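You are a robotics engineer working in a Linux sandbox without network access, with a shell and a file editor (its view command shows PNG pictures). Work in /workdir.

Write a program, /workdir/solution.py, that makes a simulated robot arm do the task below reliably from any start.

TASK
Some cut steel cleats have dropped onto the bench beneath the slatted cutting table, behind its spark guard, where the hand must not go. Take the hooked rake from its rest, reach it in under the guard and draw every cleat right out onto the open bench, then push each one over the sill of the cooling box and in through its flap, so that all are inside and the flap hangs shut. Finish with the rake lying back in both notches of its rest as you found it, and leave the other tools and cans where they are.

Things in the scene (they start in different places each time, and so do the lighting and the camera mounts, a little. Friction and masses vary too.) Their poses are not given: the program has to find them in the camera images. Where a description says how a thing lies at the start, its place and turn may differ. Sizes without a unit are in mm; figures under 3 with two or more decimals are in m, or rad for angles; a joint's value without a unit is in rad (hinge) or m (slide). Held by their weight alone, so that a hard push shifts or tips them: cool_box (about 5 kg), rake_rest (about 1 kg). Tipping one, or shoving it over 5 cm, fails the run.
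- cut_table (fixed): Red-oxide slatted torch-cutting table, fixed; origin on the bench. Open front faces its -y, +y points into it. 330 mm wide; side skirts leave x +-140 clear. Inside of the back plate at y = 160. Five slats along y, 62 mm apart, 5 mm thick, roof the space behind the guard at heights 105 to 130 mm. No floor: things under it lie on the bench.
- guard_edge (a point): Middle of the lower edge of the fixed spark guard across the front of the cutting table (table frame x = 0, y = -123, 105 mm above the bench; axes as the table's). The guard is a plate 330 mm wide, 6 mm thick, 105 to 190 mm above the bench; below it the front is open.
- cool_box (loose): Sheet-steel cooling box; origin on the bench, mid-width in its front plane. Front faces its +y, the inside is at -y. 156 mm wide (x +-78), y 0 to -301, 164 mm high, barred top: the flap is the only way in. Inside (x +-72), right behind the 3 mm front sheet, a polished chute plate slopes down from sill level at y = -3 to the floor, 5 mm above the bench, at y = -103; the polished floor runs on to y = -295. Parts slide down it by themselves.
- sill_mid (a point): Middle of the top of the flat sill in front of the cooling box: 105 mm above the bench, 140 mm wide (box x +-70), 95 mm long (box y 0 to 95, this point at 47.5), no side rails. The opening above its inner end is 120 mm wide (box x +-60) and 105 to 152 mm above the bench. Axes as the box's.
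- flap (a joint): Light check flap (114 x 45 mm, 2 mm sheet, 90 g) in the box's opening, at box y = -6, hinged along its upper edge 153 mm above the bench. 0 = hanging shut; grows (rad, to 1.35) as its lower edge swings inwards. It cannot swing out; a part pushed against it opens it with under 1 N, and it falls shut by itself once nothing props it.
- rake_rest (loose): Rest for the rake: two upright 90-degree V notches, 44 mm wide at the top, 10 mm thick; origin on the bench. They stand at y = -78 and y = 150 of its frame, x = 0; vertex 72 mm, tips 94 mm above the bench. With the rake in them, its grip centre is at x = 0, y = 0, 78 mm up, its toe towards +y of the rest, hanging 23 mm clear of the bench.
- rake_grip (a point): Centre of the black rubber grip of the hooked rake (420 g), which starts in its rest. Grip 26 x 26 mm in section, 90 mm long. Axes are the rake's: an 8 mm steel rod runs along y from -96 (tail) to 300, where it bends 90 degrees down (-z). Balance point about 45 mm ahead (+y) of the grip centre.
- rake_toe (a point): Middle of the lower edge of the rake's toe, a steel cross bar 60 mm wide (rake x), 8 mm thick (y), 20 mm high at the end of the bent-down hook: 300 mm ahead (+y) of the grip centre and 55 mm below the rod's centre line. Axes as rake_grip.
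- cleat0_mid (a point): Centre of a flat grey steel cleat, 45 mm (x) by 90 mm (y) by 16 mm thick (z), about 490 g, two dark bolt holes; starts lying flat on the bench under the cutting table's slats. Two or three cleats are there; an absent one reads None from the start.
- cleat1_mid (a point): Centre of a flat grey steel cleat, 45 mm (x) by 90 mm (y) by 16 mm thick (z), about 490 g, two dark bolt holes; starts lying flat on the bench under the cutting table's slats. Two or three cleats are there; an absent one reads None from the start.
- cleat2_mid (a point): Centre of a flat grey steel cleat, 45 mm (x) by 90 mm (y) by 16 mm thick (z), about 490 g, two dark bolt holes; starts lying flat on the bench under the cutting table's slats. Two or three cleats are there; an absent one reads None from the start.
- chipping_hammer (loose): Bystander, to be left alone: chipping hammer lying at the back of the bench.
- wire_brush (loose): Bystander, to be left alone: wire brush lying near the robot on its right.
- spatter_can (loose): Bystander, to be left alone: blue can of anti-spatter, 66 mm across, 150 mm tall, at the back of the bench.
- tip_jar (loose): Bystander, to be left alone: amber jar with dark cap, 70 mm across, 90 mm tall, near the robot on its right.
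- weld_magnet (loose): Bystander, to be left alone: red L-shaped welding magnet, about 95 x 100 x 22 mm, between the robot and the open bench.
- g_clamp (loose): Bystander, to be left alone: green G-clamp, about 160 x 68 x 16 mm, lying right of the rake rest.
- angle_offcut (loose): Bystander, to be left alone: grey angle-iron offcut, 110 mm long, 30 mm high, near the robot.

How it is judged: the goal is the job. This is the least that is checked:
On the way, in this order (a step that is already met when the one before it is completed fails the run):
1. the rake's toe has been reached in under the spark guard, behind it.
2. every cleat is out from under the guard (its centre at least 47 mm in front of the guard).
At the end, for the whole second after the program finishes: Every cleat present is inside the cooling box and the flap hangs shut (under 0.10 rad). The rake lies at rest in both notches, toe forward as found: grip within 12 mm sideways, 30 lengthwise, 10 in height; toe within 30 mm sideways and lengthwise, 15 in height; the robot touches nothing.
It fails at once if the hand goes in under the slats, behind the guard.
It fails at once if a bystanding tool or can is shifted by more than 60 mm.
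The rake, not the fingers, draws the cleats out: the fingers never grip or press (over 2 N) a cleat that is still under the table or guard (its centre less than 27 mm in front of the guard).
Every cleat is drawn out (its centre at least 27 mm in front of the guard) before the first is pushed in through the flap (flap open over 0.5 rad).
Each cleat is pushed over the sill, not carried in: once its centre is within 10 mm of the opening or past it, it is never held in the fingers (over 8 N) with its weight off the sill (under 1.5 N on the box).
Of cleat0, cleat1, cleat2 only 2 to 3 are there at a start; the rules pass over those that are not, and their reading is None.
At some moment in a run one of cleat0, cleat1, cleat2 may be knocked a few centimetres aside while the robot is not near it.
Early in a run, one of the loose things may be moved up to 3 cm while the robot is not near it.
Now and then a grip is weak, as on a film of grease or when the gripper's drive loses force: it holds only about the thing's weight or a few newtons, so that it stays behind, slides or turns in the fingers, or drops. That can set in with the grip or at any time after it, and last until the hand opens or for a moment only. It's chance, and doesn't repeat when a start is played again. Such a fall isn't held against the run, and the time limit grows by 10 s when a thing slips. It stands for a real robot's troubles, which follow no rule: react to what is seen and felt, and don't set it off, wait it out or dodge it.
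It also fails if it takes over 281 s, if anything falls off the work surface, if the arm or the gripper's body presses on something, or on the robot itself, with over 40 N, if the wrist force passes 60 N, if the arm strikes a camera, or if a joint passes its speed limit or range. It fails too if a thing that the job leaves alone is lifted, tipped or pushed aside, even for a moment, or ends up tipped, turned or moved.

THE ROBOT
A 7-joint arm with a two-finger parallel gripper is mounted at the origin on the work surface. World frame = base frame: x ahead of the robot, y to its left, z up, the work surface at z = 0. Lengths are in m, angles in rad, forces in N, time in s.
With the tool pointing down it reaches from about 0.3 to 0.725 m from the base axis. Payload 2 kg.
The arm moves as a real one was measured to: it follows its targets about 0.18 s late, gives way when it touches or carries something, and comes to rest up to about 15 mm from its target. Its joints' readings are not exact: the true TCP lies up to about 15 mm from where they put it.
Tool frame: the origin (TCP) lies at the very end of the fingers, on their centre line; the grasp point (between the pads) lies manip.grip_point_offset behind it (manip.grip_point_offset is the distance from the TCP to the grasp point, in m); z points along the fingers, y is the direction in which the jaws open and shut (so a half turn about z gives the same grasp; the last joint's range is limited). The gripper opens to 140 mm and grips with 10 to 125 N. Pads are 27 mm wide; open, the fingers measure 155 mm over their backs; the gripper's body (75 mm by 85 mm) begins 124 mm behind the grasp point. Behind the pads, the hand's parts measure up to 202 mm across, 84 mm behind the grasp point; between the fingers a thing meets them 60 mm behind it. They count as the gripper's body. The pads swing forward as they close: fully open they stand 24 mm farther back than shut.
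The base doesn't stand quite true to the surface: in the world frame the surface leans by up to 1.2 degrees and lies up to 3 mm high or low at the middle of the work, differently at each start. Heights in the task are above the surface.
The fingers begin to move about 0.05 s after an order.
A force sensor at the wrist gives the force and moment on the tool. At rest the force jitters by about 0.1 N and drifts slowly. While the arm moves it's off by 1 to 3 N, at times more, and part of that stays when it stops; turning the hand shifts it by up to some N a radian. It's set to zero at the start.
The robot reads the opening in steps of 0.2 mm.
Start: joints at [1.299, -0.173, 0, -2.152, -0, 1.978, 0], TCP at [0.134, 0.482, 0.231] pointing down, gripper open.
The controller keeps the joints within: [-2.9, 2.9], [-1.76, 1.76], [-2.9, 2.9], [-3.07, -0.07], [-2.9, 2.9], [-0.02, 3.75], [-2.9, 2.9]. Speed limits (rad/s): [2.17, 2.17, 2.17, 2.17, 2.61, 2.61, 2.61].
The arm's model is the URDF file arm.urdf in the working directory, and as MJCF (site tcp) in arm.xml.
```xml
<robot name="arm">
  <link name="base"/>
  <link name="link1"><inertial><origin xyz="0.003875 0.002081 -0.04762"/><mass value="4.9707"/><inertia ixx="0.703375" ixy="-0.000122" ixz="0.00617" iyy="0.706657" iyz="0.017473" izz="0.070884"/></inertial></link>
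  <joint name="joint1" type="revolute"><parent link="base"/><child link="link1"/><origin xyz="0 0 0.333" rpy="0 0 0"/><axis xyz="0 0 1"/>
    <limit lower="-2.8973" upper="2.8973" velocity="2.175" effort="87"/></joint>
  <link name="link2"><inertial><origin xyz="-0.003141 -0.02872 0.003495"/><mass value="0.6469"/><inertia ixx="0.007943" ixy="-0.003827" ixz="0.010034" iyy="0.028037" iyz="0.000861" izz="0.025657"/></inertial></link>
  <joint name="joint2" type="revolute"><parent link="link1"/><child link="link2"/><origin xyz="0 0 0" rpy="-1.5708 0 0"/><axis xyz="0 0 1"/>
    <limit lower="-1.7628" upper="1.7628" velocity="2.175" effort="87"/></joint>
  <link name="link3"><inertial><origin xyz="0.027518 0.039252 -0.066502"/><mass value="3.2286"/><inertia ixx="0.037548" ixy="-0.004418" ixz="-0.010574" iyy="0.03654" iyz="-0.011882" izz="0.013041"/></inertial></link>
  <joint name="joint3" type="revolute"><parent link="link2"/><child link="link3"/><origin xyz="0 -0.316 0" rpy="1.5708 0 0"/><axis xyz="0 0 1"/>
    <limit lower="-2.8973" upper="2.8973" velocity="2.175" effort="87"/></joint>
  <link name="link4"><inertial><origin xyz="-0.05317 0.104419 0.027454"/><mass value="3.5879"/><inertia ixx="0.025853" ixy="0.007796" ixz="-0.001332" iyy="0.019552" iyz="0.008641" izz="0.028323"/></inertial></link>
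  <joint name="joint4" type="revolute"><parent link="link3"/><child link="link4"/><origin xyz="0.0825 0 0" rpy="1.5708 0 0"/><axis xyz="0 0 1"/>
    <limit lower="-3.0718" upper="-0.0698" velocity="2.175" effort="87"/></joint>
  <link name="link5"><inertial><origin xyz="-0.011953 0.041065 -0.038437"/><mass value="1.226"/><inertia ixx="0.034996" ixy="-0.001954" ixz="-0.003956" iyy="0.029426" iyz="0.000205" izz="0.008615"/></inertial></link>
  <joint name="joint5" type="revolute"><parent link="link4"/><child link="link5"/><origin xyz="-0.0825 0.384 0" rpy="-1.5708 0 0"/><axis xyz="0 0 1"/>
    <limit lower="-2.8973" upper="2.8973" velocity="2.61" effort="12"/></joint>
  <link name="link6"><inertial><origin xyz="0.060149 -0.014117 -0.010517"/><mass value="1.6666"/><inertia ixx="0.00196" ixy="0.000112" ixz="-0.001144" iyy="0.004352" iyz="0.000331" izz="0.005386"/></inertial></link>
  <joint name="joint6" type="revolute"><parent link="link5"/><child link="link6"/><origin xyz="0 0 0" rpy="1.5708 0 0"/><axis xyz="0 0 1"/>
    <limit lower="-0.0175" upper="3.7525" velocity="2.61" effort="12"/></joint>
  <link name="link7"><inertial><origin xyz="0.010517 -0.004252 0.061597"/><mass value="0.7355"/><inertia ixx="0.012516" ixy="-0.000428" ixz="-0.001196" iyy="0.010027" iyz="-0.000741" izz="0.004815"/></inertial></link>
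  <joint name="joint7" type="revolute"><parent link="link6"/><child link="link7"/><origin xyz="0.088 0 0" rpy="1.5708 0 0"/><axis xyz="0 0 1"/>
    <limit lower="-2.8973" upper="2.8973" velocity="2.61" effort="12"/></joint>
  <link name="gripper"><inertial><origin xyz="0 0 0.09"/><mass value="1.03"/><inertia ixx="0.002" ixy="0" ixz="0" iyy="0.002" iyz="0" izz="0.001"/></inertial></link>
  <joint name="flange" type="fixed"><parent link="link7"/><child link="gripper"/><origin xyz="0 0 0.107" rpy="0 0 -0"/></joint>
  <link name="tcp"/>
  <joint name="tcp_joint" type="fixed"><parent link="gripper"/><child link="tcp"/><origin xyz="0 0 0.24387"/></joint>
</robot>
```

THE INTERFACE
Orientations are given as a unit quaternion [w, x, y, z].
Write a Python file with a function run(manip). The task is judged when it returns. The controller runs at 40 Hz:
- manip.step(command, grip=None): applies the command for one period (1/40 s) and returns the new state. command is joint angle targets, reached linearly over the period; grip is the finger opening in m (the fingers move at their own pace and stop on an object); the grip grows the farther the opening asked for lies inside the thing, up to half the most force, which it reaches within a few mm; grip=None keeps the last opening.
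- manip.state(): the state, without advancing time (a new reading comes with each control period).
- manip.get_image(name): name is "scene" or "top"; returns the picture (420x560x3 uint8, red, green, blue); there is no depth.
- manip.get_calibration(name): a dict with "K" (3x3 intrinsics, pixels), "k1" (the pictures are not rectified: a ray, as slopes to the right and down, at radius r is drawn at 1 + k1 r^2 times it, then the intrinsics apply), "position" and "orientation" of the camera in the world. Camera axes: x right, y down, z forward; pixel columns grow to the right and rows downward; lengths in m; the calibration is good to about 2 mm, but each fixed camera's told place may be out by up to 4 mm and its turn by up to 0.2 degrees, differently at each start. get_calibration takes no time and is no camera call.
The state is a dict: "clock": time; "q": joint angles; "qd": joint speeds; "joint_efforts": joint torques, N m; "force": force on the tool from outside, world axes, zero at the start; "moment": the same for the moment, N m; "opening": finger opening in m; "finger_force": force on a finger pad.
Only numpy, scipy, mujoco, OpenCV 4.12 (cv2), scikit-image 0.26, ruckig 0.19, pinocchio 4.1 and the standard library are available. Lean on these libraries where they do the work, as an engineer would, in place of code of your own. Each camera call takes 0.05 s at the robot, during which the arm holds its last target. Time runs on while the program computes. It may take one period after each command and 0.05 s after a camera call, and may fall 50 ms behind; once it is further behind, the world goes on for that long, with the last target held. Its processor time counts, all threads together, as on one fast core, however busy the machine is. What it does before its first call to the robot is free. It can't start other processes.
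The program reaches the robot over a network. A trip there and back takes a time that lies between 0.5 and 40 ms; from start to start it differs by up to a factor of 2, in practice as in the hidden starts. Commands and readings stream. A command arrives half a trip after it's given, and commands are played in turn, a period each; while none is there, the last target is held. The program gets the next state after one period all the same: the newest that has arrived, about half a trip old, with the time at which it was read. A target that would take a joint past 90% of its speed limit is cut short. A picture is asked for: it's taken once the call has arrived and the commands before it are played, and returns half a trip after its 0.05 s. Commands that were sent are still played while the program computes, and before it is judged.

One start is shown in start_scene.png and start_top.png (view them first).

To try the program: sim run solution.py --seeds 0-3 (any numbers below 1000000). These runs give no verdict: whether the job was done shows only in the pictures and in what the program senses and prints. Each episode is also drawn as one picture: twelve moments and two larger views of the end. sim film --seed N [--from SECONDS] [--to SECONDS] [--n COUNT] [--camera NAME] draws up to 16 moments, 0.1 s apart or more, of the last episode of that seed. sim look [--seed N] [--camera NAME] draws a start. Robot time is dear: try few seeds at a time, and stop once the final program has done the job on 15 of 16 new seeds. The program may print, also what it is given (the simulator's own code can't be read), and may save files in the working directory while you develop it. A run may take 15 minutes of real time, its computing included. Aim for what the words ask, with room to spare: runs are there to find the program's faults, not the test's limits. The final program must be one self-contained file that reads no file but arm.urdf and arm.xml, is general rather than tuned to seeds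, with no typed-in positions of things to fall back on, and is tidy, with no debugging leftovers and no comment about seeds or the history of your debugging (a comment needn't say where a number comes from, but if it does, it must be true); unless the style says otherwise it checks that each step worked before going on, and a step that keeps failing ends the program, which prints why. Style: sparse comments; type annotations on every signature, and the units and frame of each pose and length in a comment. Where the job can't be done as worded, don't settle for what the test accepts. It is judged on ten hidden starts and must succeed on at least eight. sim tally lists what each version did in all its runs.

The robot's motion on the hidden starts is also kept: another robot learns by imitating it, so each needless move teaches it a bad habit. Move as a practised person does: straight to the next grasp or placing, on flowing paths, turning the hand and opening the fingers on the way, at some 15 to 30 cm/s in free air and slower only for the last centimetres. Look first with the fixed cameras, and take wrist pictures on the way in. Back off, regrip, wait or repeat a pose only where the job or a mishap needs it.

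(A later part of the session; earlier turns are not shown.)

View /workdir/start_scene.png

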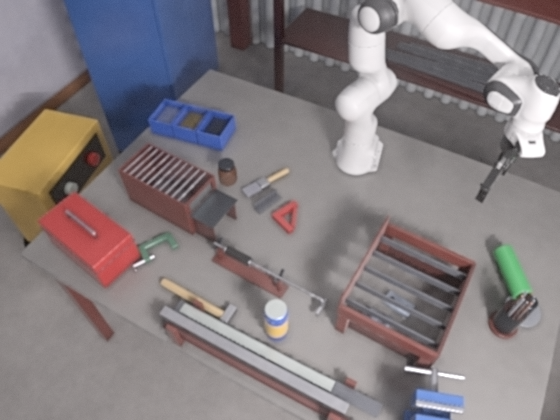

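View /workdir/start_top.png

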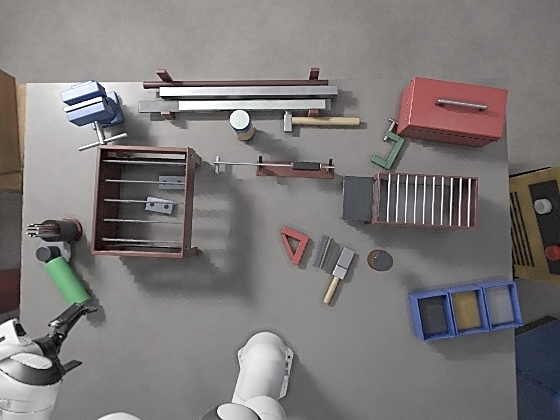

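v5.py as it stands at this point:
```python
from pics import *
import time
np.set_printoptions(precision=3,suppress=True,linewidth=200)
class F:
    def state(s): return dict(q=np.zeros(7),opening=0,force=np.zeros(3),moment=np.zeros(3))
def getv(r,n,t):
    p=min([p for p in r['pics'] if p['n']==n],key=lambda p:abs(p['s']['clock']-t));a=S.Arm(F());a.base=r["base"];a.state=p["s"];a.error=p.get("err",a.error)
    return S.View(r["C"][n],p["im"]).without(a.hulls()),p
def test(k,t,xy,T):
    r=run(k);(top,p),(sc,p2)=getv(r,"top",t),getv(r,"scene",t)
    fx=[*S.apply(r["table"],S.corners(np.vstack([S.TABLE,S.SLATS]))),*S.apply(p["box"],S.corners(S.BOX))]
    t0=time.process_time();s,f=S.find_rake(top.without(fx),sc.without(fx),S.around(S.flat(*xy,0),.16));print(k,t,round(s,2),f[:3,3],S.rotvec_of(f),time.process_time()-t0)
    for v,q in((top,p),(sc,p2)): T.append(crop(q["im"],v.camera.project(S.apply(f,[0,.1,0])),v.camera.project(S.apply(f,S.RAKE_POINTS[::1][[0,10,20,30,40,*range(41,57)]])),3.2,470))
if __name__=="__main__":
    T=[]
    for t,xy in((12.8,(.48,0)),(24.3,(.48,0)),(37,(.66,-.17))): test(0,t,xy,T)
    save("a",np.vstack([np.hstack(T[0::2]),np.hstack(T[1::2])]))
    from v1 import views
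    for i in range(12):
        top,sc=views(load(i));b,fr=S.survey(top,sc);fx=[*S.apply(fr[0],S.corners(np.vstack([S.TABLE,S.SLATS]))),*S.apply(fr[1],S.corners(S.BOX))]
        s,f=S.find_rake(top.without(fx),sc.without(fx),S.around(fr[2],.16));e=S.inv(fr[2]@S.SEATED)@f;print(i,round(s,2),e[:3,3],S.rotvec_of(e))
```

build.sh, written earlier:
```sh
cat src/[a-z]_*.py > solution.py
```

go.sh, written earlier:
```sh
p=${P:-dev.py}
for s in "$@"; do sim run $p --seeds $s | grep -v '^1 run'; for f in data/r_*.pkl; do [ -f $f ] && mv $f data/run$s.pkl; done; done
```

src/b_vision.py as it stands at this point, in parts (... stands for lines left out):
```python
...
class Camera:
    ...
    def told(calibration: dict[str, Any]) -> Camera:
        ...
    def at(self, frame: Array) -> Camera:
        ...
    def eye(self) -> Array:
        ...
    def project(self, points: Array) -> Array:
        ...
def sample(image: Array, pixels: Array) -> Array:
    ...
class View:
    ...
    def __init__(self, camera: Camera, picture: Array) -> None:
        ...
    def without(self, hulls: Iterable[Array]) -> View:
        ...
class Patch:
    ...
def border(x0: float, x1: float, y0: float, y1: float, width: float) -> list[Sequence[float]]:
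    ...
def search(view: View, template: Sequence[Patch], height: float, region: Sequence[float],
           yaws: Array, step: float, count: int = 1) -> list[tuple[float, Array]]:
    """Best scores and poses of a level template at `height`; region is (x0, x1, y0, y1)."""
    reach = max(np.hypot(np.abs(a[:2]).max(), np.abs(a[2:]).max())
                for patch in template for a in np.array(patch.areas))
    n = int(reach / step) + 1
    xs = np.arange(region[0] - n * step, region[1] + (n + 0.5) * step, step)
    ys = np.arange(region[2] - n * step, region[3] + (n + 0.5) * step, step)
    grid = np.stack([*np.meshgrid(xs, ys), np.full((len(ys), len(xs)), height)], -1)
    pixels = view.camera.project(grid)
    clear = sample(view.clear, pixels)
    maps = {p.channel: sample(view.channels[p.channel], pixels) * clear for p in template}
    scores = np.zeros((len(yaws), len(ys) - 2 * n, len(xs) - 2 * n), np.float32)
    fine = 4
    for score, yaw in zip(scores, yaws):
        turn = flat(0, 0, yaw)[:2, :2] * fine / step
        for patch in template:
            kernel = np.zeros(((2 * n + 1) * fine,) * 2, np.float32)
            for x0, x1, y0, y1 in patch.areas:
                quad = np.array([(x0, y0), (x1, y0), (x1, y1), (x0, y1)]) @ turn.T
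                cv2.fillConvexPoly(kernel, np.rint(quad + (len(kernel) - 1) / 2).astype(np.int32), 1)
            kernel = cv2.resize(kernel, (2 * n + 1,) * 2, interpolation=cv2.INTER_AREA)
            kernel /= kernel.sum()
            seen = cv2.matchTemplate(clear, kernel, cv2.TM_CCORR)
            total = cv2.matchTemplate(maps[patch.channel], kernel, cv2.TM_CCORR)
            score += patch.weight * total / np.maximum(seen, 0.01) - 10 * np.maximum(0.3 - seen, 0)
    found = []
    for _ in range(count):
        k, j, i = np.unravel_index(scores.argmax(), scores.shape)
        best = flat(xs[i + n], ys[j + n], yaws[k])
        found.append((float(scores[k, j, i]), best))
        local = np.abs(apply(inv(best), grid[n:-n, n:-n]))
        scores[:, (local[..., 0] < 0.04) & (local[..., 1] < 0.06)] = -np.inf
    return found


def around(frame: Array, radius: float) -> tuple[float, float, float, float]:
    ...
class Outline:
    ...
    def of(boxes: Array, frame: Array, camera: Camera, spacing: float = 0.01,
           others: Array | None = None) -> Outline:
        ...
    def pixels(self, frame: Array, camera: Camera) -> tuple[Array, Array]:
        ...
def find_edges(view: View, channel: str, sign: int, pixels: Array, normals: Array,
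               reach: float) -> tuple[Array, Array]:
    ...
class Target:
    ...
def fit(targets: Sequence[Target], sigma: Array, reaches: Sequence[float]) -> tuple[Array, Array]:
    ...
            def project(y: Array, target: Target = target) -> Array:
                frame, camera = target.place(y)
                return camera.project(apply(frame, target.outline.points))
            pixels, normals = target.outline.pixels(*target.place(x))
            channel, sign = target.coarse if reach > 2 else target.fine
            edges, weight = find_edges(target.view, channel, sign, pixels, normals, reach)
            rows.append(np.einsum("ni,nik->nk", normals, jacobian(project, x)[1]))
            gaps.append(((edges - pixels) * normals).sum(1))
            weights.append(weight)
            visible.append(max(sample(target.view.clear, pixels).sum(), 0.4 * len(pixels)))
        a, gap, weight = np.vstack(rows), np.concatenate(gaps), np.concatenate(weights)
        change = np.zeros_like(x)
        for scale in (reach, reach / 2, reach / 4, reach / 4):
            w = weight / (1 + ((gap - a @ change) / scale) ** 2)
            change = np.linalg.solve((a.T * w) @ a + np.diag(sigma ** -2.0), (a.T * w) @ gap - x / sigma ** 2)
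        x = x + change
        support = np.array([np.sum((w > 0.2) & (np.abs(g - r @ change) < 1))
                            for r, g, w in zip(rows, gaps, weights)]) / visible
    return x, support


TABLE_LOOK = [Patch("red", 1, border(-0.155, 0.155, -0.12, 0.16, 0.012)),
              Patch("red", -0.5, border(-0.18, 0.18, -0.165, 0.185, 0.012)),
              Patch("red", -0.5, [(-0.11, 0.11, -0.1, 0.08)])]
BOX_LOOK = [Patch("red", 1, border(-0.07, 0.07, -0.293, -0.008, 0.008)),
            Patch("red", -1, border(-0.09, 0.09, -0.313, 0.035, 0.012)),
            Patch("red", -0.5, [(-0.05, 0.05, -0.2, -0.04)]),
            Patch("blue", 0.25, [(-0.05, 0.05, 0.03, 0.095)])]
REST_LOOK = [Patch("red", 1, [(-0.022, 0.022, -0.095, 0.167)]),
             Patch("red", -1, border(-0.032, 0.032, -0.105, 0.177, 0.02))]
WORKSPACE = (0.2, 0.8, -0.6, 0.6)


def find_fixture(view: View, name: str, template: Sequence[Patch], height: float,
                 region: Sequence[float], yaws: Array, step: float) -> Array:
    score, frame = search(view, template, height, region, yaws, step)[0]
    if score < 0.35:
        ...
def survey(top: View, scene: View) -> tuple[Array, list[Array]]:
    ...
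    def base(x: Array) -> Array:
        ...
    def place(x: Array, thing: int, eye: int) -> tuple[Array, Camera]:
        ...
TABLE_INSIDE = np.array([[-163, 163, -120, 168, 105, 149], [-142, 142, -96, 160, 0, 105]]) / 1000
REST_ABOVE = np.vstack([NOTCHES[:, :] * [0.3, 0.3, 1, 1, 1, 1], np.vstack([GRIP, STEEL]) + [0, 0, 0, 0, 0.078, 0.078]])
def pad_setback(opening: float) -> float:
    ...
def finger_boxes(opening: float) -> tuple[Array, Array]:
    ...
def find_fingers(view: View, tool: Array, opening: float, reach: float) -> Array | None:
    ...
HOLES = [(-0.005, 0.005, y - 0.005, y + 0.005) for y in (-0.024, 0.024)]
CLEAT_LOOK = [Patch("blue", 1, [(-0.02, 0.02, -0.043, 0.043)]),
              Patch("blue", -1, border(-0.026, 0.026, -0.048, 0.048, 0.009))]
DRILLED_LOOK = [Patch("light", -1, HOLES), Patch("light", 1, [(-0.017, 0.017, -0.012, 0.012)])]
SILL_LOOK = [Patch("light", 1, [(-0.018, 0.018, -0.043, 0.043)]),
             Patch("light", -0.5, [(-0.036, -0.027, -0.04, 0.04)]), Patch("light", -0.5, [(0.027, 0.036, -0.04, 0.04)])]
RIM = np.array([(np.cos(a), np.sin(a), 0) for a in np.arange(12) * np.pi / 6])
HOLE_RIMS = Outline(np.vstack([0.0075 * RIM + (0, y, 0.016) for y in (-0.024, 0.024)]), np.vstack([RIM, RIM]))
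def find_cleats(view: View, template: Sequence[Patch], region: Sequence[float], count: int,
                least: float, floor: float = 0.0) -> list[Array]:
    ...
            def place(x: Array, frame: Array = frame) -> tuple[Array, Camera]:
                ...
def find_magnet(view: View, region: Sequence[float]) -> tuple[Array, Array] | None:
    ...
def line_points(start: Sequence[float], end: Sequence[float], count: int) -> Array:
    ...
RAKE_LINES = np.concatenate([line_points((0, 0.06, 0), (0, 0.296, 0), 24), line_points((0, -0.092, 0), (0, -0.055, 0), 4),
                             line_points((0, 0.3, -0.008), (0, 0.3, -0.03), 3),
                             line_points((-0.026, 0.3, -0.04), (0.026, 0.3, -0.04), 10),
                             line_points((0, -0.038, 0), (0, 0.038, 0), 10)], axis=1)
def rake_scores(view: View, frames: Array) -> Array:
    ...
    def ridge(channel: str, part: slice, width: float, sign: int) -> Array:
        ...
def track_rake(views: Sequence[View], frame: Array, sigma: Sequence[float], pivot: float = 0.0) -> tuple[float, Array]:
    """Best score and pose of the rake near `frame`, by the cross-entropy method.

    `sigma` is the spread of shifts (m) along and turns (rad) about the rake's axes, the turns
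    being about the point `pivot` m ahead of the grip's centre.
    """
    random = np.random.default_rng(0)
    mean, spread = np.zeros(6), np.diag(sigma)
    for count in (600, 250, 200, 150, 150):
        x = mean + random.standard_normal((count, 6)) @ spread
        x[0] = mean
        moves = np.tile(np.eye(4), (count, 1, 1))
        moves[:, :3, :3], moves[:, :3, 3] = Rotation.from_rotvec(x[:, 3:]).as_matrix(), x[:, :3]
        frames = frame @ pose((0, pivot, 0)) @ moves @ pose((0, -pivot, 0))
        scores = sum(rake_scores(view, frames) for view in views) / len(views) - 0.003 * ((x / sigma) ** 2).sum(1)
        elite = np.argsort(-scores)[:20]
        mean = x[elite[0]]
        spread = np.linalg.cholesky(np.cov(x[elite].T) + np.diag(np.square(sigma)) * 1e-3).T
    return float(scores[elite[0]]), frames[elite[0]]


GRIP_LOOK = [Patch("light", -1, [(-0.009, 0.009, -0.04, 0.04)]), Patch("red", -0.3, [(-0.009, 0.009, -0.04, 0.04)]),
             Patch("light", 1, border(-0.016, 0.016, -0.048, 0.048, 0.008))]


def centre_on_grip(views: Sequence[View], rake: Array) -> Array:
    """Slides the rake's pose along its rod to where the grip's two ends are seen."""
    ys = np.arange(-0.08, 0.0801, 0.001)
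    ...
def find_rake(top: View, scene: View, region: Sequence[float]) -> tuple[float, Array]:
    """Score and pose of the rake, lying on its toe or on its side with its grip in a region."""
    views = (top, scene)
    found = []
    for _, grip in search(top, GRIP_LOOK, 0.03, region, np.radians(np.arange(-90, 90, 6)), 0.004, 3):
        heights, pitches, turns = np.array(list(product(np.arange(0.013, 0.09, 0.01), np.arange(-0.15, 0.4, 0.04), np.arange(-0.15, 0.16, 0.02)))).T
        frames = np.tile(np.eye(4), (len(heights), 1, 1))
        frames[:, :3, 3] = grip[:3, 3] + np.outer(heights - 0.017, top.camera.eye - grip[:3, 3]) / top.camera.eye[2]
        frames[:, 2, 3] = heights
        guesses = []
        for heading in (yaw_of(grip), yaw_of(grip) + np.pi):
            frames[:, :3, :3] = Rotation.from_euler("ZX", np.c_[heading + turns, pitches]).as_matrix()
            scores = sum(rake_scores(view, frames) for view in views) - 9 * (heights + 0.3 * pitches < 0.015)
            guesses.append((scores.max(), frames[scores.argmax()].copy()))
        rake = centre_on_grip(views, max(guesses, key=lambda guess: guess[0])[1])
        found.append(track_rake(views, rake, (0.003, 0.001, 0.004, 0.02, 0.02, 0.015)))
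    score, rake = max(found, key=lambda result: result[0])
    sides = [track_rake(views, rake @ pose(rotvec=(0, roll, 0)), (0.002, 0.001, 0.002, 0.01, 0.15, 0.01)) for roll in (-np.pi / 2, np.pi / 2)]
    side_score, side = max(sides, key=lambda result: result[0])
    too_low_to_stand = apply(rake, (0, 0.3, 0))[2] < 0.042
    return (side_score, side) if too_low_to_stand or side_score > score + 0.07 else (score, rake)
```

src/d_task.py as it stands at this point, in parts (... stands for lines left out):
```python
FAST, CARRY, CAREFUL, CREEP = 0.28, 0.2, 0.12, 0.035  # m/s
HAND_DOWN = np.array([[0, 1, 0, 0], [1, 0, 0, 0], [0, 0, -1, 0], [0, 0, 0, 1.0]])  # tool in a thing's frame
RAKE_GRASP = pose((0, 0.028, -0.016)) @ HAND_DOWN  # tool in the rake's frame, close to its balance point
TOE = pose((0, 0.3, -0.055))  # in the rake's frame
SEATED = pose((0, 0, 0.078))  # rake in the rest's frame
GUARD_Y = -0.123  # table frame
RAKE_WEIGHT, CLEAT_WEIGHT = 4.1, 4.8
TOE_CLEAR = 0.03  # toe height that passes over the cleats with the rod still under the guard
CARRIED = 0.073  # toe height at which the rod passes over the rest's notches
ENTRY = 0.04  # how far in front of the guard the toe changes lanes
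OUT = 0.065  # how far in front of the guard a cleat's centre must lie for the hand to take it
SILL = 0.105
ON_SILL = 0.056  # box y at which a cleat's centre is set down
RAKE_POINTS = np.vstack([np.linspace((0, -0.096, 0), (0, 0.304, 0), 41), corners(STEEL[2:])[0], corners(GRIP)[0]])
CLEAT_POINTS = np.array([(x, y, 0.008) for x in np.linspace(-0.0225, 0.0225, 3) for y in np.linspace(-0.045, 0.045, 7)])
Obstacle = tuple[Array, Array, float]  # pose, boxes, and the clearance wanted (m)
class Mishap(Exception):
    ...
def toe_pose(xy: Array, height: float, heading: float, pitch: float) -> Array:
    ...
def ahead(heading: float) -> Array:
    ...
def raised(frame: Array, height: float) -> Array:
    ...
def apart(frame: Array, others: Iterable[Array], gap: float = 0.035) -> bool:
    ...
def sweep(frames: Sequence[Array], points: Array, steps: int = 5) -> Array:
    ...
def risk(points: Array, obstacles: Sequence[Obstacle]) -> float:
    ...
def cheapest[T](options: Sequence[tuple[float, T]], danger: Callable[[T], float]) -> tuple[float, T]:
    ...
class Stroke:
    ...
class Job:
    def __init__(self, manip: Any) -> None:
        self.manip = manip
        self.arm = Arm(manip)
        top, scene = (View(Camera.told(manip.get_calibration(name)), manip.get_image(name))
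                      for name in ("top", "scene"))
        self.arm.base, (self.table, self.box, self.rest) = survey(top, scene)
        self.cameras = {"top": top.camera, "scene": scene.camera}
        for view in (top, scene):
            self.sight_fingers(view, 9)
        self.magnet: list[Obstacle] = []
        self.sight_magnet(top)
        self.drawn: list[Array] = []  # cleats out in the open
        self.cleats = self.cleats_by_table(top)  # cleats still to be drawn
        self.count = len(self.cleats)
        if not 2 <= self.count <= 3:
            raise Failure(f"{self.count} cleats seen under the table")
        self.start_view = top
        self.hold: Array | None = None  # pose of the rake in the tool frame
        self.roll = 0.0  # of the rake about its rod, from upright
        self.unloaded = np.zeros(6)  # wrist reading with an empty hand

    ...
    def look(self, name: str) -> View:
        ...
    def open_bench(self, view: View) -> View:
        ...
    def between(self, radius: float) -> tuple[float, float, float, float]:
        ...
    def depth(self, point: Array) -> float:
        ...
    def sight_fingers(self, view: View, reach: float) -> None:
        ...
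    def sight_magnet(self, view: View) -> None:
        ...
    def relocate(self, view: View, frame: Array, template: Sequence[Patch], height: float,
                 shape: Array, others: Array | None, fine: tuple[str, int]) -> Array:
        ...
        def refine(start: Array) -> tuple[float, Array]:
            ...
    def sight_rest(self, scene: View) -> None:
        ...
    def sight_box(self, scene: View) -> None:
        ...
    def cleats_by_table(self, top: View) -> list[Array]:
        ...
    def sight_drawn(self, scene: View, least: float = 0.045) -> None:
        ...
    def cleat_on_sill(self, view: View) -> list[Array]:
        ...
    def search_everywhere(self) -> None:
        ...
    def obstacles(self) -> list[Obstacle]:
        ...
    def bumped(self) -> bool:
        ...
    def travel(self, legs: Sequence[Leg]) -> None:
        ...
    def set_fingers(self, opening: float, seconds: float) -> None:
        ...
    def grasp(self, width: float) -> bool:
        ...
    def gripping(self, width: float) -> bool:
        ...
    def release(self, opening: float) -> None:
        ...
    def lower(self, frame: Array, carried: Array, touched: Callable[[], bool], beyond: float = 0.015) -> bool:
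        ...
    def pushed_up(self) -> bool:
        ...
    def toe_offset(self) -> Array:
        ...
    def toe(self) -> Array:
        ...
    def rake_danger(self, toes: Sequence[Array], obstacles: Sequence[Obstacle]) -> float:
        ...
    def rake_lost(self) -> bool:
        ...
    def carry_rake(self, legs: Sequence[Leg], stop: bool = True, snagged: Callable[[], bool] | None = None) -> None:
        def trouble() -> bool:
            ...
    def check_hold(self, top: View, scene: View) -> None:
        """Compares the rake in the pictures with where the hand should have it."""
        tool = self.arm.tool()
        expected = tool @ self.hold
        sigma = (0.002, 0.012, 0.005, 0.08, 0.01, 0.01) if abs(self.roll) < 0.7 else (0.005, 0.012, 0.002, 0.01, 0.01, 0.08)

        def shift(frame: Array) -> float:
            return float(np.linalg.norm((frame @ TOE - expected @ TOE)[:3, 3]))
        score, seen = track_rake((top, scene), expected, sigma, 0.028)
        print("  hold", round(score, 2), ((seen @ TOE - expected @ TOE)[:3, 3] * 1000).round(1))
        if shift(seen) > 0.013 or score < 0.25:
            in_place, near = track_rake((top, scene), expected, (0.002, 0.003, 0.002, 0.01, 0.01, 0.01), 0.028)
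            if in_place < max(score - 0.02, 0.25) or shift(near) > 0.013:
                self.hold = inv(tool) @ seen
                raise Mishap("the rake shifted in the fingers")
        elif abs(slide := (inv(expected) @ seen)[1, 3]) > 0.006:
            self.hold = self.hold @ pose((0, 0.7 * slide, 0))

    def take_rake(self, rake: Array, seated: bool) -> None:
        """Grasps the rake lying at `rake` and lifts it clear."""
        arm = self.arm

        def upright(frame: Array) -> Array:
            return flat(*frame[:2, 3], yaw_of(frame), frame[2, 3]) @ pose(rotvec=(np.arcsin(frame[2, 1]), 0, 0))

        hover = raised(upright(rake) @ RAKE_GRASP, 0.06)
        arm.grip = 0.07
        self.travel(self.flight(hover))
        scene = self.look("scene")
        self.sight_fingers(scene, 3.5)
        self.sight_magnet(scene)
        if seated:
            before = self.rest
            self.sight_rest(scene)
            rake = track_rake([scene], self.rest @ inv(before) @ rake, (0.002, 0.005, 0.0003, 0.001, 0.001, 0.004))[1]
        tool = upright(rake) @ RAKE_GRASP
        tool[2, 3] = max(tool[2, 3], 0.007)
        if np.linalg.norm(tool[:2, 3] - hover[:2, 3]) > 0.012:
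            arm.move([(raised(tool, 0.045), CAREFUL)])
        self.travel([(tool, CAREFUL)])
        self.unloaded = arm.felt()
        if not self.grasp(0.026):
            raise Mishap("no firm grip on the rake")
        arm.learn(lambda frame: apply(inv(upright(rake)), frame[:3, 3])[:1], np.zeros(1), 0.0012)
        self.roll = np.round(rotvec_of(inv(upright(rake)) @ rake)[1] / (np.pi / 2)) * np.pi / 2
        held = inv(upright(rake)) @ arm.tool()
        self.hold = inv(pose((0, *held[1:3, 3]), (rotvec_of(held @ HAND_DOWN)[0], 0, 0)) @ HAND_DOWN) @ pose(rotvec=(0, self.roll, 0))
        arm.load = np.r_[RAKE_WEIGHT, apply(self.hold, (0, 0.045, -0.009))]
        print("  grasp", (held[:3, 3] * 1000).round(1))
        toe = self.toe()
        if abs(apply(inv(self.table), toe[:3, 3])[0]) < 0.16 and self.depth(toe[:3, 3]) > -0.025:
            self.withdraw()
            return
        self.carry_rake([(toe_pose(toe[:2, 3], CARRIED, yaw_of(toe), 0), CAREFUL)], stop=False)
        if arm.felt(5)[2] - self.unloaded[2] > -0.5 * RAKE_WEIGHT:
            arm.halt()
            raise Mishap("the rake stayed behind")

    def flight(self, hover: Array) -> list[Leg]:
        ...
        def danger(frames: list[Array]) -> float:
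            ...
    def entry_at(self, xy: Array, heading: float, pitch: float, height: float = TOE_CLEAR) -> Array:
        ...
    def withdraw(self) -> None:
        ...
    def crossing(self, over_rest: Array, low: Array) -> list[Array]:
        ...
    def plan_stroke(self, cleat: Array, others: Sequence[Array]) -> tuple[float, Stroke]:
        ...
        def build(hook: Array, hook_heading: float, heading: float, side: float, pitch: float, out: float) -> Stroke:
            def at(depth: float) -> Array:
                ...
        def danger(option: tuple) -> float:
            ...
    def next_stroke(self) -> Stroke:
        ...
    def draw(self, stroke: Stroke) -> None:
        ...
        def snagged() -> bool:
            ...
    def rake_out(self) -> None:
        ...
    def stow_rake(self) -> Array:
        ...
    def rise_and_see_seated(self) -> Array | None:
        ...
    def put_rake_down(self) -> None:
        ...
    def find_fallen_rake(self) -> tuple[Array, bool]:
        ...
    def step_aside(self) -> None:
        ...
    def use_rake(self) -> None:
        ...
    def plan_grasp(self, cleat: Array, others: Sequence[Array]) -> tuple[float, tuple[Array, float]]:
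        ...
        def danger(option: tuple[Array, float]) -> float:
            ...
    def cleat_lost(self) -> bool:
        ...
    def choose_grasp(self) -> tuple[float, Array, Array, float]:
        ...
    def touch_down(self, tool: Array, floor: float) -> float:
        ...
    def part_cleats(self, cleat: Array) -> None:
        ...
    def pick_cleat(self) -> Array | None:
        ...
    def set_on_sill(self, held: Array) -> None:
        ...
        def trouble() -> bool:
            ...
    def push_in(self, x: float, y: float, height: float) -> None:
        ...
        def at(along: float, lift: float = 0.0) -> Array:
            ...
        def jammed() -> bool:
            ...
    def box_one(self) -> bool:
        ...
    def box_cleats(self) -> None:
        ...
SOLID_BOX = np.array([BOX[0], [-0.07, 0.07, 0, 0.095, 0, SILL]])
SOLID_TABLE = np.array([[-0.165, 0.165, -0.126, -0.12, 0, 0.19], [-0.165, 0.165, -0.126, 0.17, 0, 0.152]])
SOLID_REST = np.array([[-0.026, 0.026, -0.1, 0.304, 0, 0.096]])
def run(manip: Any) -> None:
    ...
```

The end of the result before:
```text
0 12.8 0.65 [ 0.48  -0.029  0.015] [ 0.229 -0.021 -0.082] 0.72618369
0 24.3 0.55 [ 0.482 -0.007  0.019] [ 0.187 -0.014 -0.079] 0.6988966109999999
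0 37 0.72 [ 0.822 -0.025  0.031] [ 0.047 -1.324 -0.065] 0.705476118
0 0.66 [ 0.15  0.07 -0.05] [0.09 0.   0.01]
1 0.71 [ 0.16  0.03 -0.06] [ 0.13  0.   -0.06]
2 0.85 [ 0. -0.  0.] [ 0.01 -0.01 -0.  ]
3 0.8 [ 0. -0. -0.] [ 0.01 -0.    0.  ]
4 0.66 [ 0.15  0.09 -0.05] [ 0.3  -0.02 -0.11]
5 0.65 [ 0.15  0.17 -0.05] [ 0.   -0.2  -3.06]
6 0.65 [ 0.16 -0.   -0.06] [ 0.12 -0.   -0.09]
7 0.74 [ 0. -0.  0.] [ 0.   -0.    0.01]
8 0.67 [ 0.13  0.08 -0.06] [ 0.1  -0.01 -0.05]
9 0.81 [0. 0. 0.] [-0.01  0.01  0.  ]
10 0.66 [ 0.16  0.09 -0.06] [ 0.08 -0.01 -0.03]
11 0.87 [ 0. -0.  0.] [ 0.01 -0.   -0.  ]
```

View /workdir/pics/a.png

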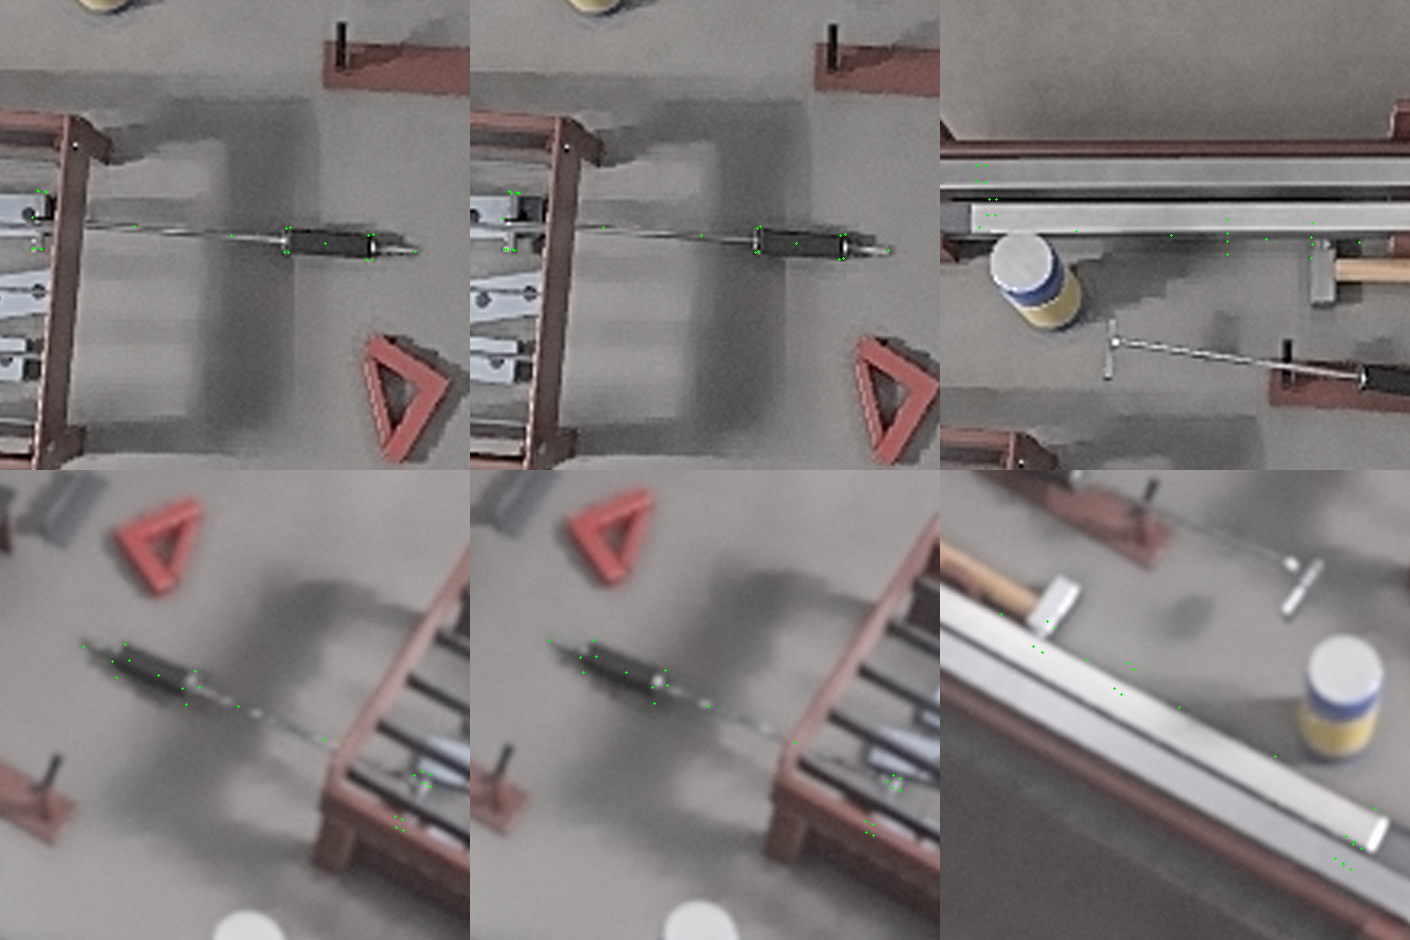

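```bash
cd /workdir; python - <<'E'
s=open("src/b_vision.py").read()
s=s.replace('''Patch("light", 1, border(-0.016, 0.016, -0.048, 0.048, 0.008))]''','''Patch("light", 0.5, border(-0.016, 0.016, -0.04, 0.04, 0.008)[:2]),
             Patch("light", 0.5, border(-0.012, 0.012, -0.047, 0.047, 0.008)[2:])]''')
s=s.replace('''    found = []
    for _, grip in search(top, GRIP_LOOK, 0.03, region, np.radians(np.arange(-90, 90, 6)), 0.004, 3):''','''    found = []
    region = (region[0], min(region[1], REACH), *region[2:])
    for _, grip in search(top, GRIP_LOOK, 0.03, region, np.radians(np.arange(-90, 90, 6)), 0.004, 4):''')
s=s.replace('''    sides = [track''','''    if rake[2, 3] < 0.03:  # the grip's rear edge is on the bench
        pitch = (apply(rake, (0, 0.15, 0))[2] - 0.013) / 0.195
        rake = flat(*rake[:2, 3], yaw_of(rake), 0.013 + 0.045 * pitch) @ pose(rotvec=(pitch, 0, 0))
        score, rake = track_rake(views, rake, (0.002, 0.001, 0.0005, 0.02, 0.02, 0.01), -0.045)
    sides = [track''')
s=s.replace("WORKSPACE = (0.2, 0.8, -0.6, 0.6)","REACH = 0.74\nWORKSPACE = (0.2, REACH, -0.6, 0.6)")
open("src/b_vision.py","w").write(s)
s=open("src/d_task.py").read()
s=s.replace('''                self.hold = inv(tool) @ seen
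                raise Mishap("the rake shifted in the fingers")
''','''                self.hold = inv(tool) @ seen
                if self.hold_known or score < 0.25 or shift(seen) > 0.03 or (seen @ TOE)[2, 3] < 0.01:
                    raise Mishap("the rake shifted in the fingers")
''').replace('''pose((0, 0.7 * slide, 0))
''','''pose((0, 0.7 * slide, 0))
        self.hold_known = True
''').replace('''        self.roll = 0.0  #''','''        self.hold_known = False  # True once it has been seen, or if the rake came from its notches
        self.roll = 0.0  #''').replace('''        print("  grasp",''','''        self.hold_known = seated
        print("  grasp",''')
open("src/d_task.py","w").write(s)
E
sh build.sh; python v5.py; sh go.sh 1 0 9
```

```text
0 12.8 0.64 [ 0.48  -0.028  0.022] [ 0.189 -0.016 -0.082] 0.9106112399999999
0 24.3 0.59 [ 0.482 -0.012  0.022] [ 0.205 -0.003 -0.073] 0.8655487069999999
0 37 0.54 [ 0.668 -0.167  0.021] [ 0.194  1.702 -0.012] 0.8529216820000003
0 0.84 [ 0. -0.  0.] [-0.02 -0.    0.02]
1 0.89 [ 0. -0.  0.] [-0.01 -0.01 -0.01]
2 0.84 [ 0. -0.  0.] [-0.01 -0.    0.01]
3 0.79 [ 0. -0.  0.] [-0.    0.    0.01]
4 0.84 [ 0. -0.  0.] [-0.01 -0.    0.01]
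5 0.84 [ 0. -0.  0.] [ 0.02 -0.01  0.  ]
6 0.83 [-0. -0. -0.] [0.01 0.02 0.  ]
7 0.74 [ 0.   -0.   -0.01] [0.06 0.   0.02]
8 0.87 [ 0. -0.  0.] [-0.01  0.    0.  ]
9 0.81 [0. 0. 0.] [-0.01  0.01  0.  ]
10 0.85 [ 0. -0.  0.] [-0.02  0.01  0.  ]
11 0.87 [ 0. -0.  0.] [ 0.01 -0.   -0.01]
seed 1: ran (83.12 s, 4.36 s of it while the program computed)
  peaks (forces smoothed over 0.04 s; joint_speed as a share of its limit): {'wrist_N': 17.49, 'joint_speed': 0.42}
  printed:
    4.1   reloc 1 1.0 [-0.1 -0.1] 0.002
    5.6   grasp [  0.3  26.6 -15.1]
    6.3   stroke 1.47 [-0.15, -0.15, -0.15] -0.21
    7.5   hold 0.57 [-1.   1.3  4.2]
    7.5   drawn [1.227 0.522 0.424]
    7.6   reloc 1 1.0 [-2.1 -0.7] -0.0
    7.7   reloc 4 0.49 [ 0.3 -0.8] -0.003
    8.0   stroke 1.46 [-0.15, -0.15, -0.15] -0.21
    10.5   toe touch 2.2
    13.8   hold 0.51 [-1.4  1.7  2.9]
    13.8   drawn [1.225 1.206 0.477]
    13.9   stroke 0.06 [0.0, 0.0, 0.0] -0.21
    16.7   toe touch 2.3
    19.8   hold 0.58 [-2.9  2.   2.1]
    19.8   drawn [1.268 1.209 1.049]
    19.9   reloc 1 1.0 [-1.8 -0.4] 0.006
    19.9   reloc 4 0.54 [ 0.2 -0.7] -0.003
    22.0   stow [ 2.2 -0.6 -0.2]
    23.2   reloc 1 1.0 [-1.9 -0.3] 0.003
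    23.2   drawn [1.249 1.21  1.143]
    23.2   seated 0.67 [-0.3 -1.8  0.6]
    25.0   drawn [1.245 1.207 0.983]
    25.0   pick 0.0 [3.8 0.9] 0.07
    25.1   reloc 4 0.52 [ 0.3 -1. ] -0.004
    26.0   touch 9.0
    26.6   sill [ -59.4  371.4 -105. ]
    26.8 the cleat slipped; looking again
    29.6   everywhere [1.96  1.832 1.831]
    29.6   plain [0.817 0.774 0.593 0.402 0.331] 2
    29.8   on sill [0.691]
    31.7   drag [-0.04 -0.07  0.28  0.16  0.91  1.15  1.06  1.12  1.2 ]
    33.9   drawn [1.24  1.205 0.934]
    33.9   pick 0.0 [8.9 2.4] 0.07
    34.0   reloc 4 0.5 [ 0.2 -1.2] -0.003
    35.4   touch 9.7
    36.0   sill [ -54.9  372.8 -105. ]
    36.2 the cleat slipped; looking again
    39.0   everywhere [1.982 1.828 1.815]
    39.0   plain [0.813 0.779 0.587 0.405 0.328] 2
    39.1   on sill [0.799]
    41.1   drag [-0.14  0.23 -0.29  0.15  0.75  1.34  1.32  1.38  1.43]
    42.1   drawn [1.205 1.118 1.112]
    43.7   everywhere [1.979 1.833 1.817]
    43.7   plain [0.832 0.802 0.593 0.403 0.324] 2
    43.8   on sill [0.741]
    45.6   reloc 1 1.0 [-1.3 -0.3] 0.004
    47.2   grasp [  1.1  28.6 -16.2]
    47.6   stroke 0.17 [0.05, 0.05, 0.05] -0.21
    48.9   hold 0.51 [-1.6  3.7 -1.7]
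    48.9   drawn [1.219 1.087 0.94 ]
    48.9   reloc 1 1.0 [-1.9 -0.3] 0.006
    49.0   reloc 4 0.5 [3.  1.1] -0.01
    49.0   stroke 0.08 [0.05, 0.05, 0.05] -0.21
    50.5   toe touch 0.8
    52.6   hold 0.53 [-1.7  4.5 -1.7]
    52.6   drawn [1.224 1.121 1.1  ]
    52.7   reloc 1 1.0 [-1.8 -0.7] 0.007
    52.8   reloc 4 0.47 [2.7 1.1] -0.008
    54.3   stow [ 0.9 -0.9  0.4]
    55.5   reloc 1 1.0 [-1.5 -0.9] 0.005
    55.6   drawn [1.212 1.193 1.123]
    55.6   seated 0.68 [-0.5 -0.3  0. ]
    57.7   drag [-0.03 -0.01  0.31  0.29  0.89  1.16  1.11  1.18  1.27]
    58.8   drawn [1.208 1.182 1.128]
    60.4   everywhere [1.972 1.838 1.792]
    60.4   plain [0.806 0.793 0.586 0.395 0.318] 2
    60.5   on sill [0.81]
    62.5   drag [-0.   -0.01  0.35  0.17  0.98  1.35  1.2   1.13  1.18]
    63.5   drawn [1.212 1.181 1.122]
    65.1   everywhere [1.973 1.837 1.836]
    65.1   plain [0.802 0.78  0.586 0.397 0.331] 2
    65.2   on sill [0.894]
    67.2   drag [ 0.   -0.01  0.3   0.14  0.96  1.36  1.22  1.14  1.17]
    68.2   drawn [1.207 1.185 1.116]
    69.8   everywhere [1.977 1.827 1.826]
    69.8   plain [0.807 0.786 0.586 0.398 0.327] 2
    69.9   on sill [0.88]
    71.8   drag [ 0.   -0.01  0.3   0.13  0.97  1.36  1.21  1.13  1.17]
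    72.9   drawn [1.208 1.177 1.121]
    74.5   everywhere [1.966 1.82  1.82 ]
    74.5   plain [0.806 0.784 0.583 0.405 0.331] 2
    74.6   on sill [0.903]
    76.5   drag [ 0.01 -0.02  0.3   0.12  0.98  1.37  1.23  1.13  1.17]
    77.6   drawn [1.205 1.185 1.119]
    79.2   everywhere [1.977 1.825 1.821]
    79.2   plain [0.799 0.788 0.587 0.403 0.33 ] 2
    79.3   on sill [0.882]
    81.2   drag [-0.   -0.01  0.3   0.16  1.02  1.39  1.22  1.13  1.16]
    81.7 stopped: the cleats cannot be got into the box
seed 1 drawn, picture: /workdir/pics/film_20_1.png
seed 0: ran (78.51 s, 4.34 s of it while the program computed)
  peaks (forces smoothed over 0.04 s; joint_speed as a share of its limit): {'wrist_N': 20.25, 'joint_speed': 0.49}
  printed:
    4.2   reloc 1 0.97 [-1.5 -2.1] -0.003
    5.7   grasp [  0.7  27.3 -16.5]
    6.1   stroke 0.06 [0.0, 0.0, 0.0] -0.21
    7.8   hold 0.49 [-1.3 -2.5  2.1]
    7.8   drawn [0.481 0.418 0.39 ]
    7.9   reloc 1 1.0 [-1.7 -1.5] 0.0
    7.9   reloc 4 0.72 [-0.1  0.5] -0.002
    7.9   stroke 0.06 [0.0, 0.0, 0.0] -0.21
    10.3   toe touch -0.6
    13.3   hold 0.45 [-3.8 -2.5  0.8]
    13.3   drawn [1.165 0.468 0.37 ]
    13.4   stroke 0.38 [0.0, 0.0, 0.0] -0.04
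    16.1   toe touch -1.2
    19.0   hold 0.47 [-0.  -0.4  5.3]
    19.0   drawn [1.241 1.177 0.436]
    19.3   stroke 1.61 [-0.1, -0.1, -0.1] -0.04
    22.2   toe touch -0.3
    25.3   hold 0.47 [-3.1 -6.6  9.2]
    25.3   drawn [1.202 1.188 1.155]
    25.4   reloc 1 0.97 [-1.8 -1. ] 0.004
    25.5   reloc 4 0.49 [ 0.8 -0.7] -0.008
    28.6   stow [ 1.4 -0.7 -0.2]
    29.8   reloc 1 0.97 [-1.7 -2.1] 0.007
    29.9   drawn [1.207 1.2   1.118]
    29.9   seated 0.56 [-1.1  1.   0.5]
    32.1   drawn [1.223 1.203 1.134]
    32.1   pick 0.0 [3.7 1.6] 0.07
    32.2   reloc 4 0.54 [0.  0.3] -0.002
    33.1   touch 8.3
    33.7   sill [-109.6  421.8 -105. ]
    34.0 the cleat slipped; looking again
    37.0   everywhere [1.56  1.555 1.526]
    37.1   plain [0.844 0.83  0.829 0.541 0.324] 0
    37.2   on sill [1.023]
    38.9   drag [-0.07  0.61  0.69  1.15  2.12]
    39.1 the cleat jammed in the opening; looking again
    40.9   everywhere [1.547 1.547 1.514]
    40.9   plain [0.838 0.826 0.825 0.536 0.321] 0
    41.0   on sill [1.061]
    42.7   drag [-0.07  0.63  0.75  1.16  1.94]
    43.0 the cleat jammed in the opening; looking again
    44.7   everywhere [1.546 1.542 1.526]
    44.7   plain [0.844 0.828 0.819 0.538 0.32 ] 0
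    44.8   on sill [1.054]
    46.6   drag [-0.08  0.26  0.06  0.62  1.42  2.22]
    46.9 the cleat jammed in the opening; looking again
    48.6   everywhere [1.554 1.545 1.528]
    48.6   plain [0.852 0.828 0.826 0.542 0.328] 0
    48.7   on sill [1.049]
    50.2   drag [-0.08  0.31]
    50.5 the cleat jammed in the opening; looking again
    52.1   everywhere [1.554 1.544 1.524]
    52.1   plain [0.847 0.831 0.828 0.539 0.317] 0
    52.2   on sill [1.055]
    54.4   drag [ 1.   -0.12  1.15  1.28  1.62  1.62  1.86  2.03  2.08  2.51]
    54.8 the cleat jammed in the opening; looking again
    56.6   everywhere [1.553 1.543 1.517]
    56.6   plain [0.84  0.829 0.827 0.54  0.328] 0
    56.7   on sill [1.081]
    58.1   drag [-0.08]
    58.4 the cleat jammed in the opening; looking again
    60.1   everywhere [1.553 1.553 1.521]
    60.1   plain [0.837 0.834 0.833 0.536 0.321] 0
    60.2   on sill [1.081]
    62.0   drag [-0.09  0.23  0.05  0.62  1.39  2.14]
    62.3 the cleat jammed in the opening; looking again
    64.0   everywhere [1.55  1.548 1.518]
    64.0   plain [0.846 0.833 0.829 0.539 0.326] 0
    64.1   on sill [1.068]
    65.5   drag [-0.08]
    65.8 the cleat jammed in the opening; looking again
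    67.5   everywhere [1.564 1.547 1.522]
    67.5   plain [0.846 0.84  0.828 0.537 0.33 ] 0
    67.6   on sill [1.082]
    69.4   drag [-0.08  0.22  0.05  0.61  1.39  2.12]
    69.7 the cleat jammed in the opening; looking again
    71.4   everywhere [1.557 1.549 1.532]
    71.4   plain [0.849 0.836 0.828 0.536 0.326] 0
    71.5   on sill [1.067]
    73.3   drag [-0.08  0.32  0.05  0.61  1.42  2.23]
    73.6 the cleat jammed in the opening; looking again
    75.3   everywhere [1.554 1.552 1.527]
    75.3   plain [0.85  0.838 0.832 0.541 0.33 ] 0
    75.4   on sill [1.084]
    76.8   drag [-0.08]
    77.1 the cleat jammed in the opening; looking again
    77.1 stopped: the cleats cannot be got into the box
seed 0 drawn, picture: /workdir/pics/film_21_0.png
seed 9: ran (128.42 s, 17.43 s of it while the program computed)
  peaks (forces smoothed over 0.04 s; joint_speed as a share of its limit): {'wrist_N': 30.62, 'joint_speed': 0.6}
  printed:
    4.0   reloc 1 1.0 [-1.   2.1] 0.004
    5.4   grasp [  0.6  27.7 -16.5]
    5.9   stroke 0.01 [0.0, 0.0, -0.0] -0.04
    7.4   hold 0.53 [ 0.2 -0.1 -1. ]
    7.4   drawn [0.389 0.338 0.287]
    7.5   reloc 1 0.97 [-1.6  1.2] 0.006
    7.6   reloc 4 0.76 [-0.2  0.3] -0.002
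    7.6   stroke 0.01 [0.0, 0.0, -0.0] -0.04
    10.1   toe touch 1.4
    13.5   hold 0.47 [-1.7 -0.3  0.8]
    13.5   drawn [1.014 0.39  0.313]
    13.7   stroke 0.71 [-0.05, -0.05, -0.05] -0.04
    16.6   toe touch 2.0
    19.8   hold 0.51 [1.3 3.2 3.3]
    19.8   drawn [1.222 1.003 0.37 ]
    20.0   stroke 1.04 [-0.1, -0.1, -0.1] -0.04
    22.9   toe touch 2.3
    26.1   hold 0.52 [ 3.  -6.2 14.3]
    26.2   drawn [1.162 1.132 1.039]
    26.2   reloc 1 1.0 [-1.8  2. ] 0.005
    26.3   reloc 4 0.78 [0.1 0.4] -0.004
    29.0   stow [0.2 0.1 2.6]
    30.2   reloc 1 1.0 [-1.6  1.3] 0.009
    30.2   drawn [1.151 1.107 1.029]
    30.3   seated 0.61 [-1.2  0.1  0.7]
    32.2   drawn [1.157 1.075 1.022]
    32.2   pick 0.0 [9.3 2.1] 0.07
    32.3   reloc 4 0.77 [0.6 1.8] -0.003
    33.8   touch 7.3
    34.4   sill [ -35.2  438.9 -105.6]
    34.6 the cleat slipped; looking again
    37.7   everywhere [1.594 1.544 1.414]
    37.7   plain [0.843 0.82  0.799 0.608 0.455] 0
    37.8   on sill [0.568]
    40.5   drawn [1.117 1.052 0.469]
    40.5   pick 0.0 [ 93.8 -32.6] 0.07
    41.5   drawn [0.946 0.941 0.889]
    41.5   pick 0.0 [-178.6    9.5] 0.07
    42.7   drawn [1.077 1.055 0.92 ]
    42.7   pick 0.0 [178.5  -9.7] 0.07
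    42.8   reloc 4 0.8 [0.2 1. ] -0.003
    44.4   touch 22.8
    44.4 the fingers did not reach down beside the cleat; looking again
    47.4   everywhere [1.621 1.518 1.328]
    47.4   plain [0.871 0.853 0.837 0.637 0.61 ] 1
    47.5   on sill [0.627]
    49.6   reloc 1 1.0 [-1.2  1.9] 0.005
    51.1   grasp [  1.2  28.4 -16. ]
    51.6   stroke 0.88 [0.0, 0.0, -0.0] -0.04
    53.5   hold 0.53 [2.2 1.8 1.1]
    53.5   drawn [1.082 1.051 1.016]
    53.6   reloc 1 1.0 [-2.2  1.6] 0.004
    53.7   reloc 4 0.78 [-0.1  0.2] -0.005
    54.6   stroke 31.81 [0.05, 0.05, 0.05] -0.04
    57.2 the rake gave way in the fingers; taking it up again
    61.3   reloc 1 0.9 [0.1 0.7] 0.004
    62.4   fallen 0.76 [ 0.466 -0.108  0.021] [0.173 0.041 0.483]
    66.0   grasp [ -0.3  27.7 -15.1]
    68.0   stroke 31.81 [0.05, 0.05, 0.05] -0.04
    69.4   hold 0.58 [-1.5  3.5 -5.2]
    69.4   drawn [1.086 1.011 0.849]
    69.5   reloc 1 0.97 [-1.9  1.4] 0.005
    69.5   reloc 4 0.79 [0.3 0.4] -0.005
    70.6   stroke 33.03 [0.05, 0.05, 0.05] -0.04
    72.6 the rake gave way in the fingers; taking it up again
    77.5   reloc 1 0.92 [-0.2  0.1] 0.006
    78.8   fallen 0.69 [ 0.485 -0.088  0.017] [0.095 0.023 0.568]
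    82.3   grasp [ -0.4  27.3 -12.4]
    84.4   stroke 33.03 [0.05, 0.05, 0.05] -0.04
    85.9   hold 0.55 [ 5.   7.8 26.6]
    86.0   drawn [1.09  1.031 1.014]
    86.0   reloc 1 1.0 [-1.8  1.9] 0.003
    86.1   reloc 4 0.78 [-0.1  0.5] -0.003
    87.2   stroke 31.69 [0.05, 0.05, 0.05] -0.04
    89.3 the rake gave way in the fingers; taking it up again
    93.1   reloc 1 0.94 [0.1 0.8] 0.006
    94.3   fallen 0.69 [ 0.313 -0.138  0.018] [ 0.11   0.002 -0.094]
    97.8   grasp [ -0.1  27.7 -13. ]
    99.8   stroke 31.69 [0.05, 0.05, 0.05] -0.04
    100.7   hold 0.54 [  2.4  -0.6 -16.6]
    100.8   drawn [1.105 1.071 0.965]
    100.8   reloc 1 1.0 [-2.   1.5] 0.004
    100.9   reloc 4 0.78 [0.5 2. ] -0.003
    101.9   stroke 30.68 [0.05, 0.05, 0.05] -0.04
    103.3   toe touch 0.2
    103.3 the rake caught on something; taking it up again
    107.0   reloc 1 0.94 [0.  0.6] 0.007
    108.0   fallen 0.49 [ 0.302 -0.144  0.039] [ 0.347 -0.135 -0.711]
    111.5   grasp [ -0.4  27.7 -16. ]
    113.2   stroke 30.68 [0.05, 0.05, 0.05] -0.04
    115.0   hold 0.39 [-2.5 11.1 36.7]
    115.0 the rake shifted in the fingers; taking it up again
    123.0   reloc 1 0.94 [-0.1  0.6] 0.005
    124.2   fallen 0.5 [ 0.291 -0.338  0.014] [ 0.016 -1.525 -0.118]
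    126.9 the hand ran into something; taking it up again
    126.9 stopped: the rake cannot be kept in hand
seed 9 drawn, picture: /workdir/pics/film_22_9.png
```

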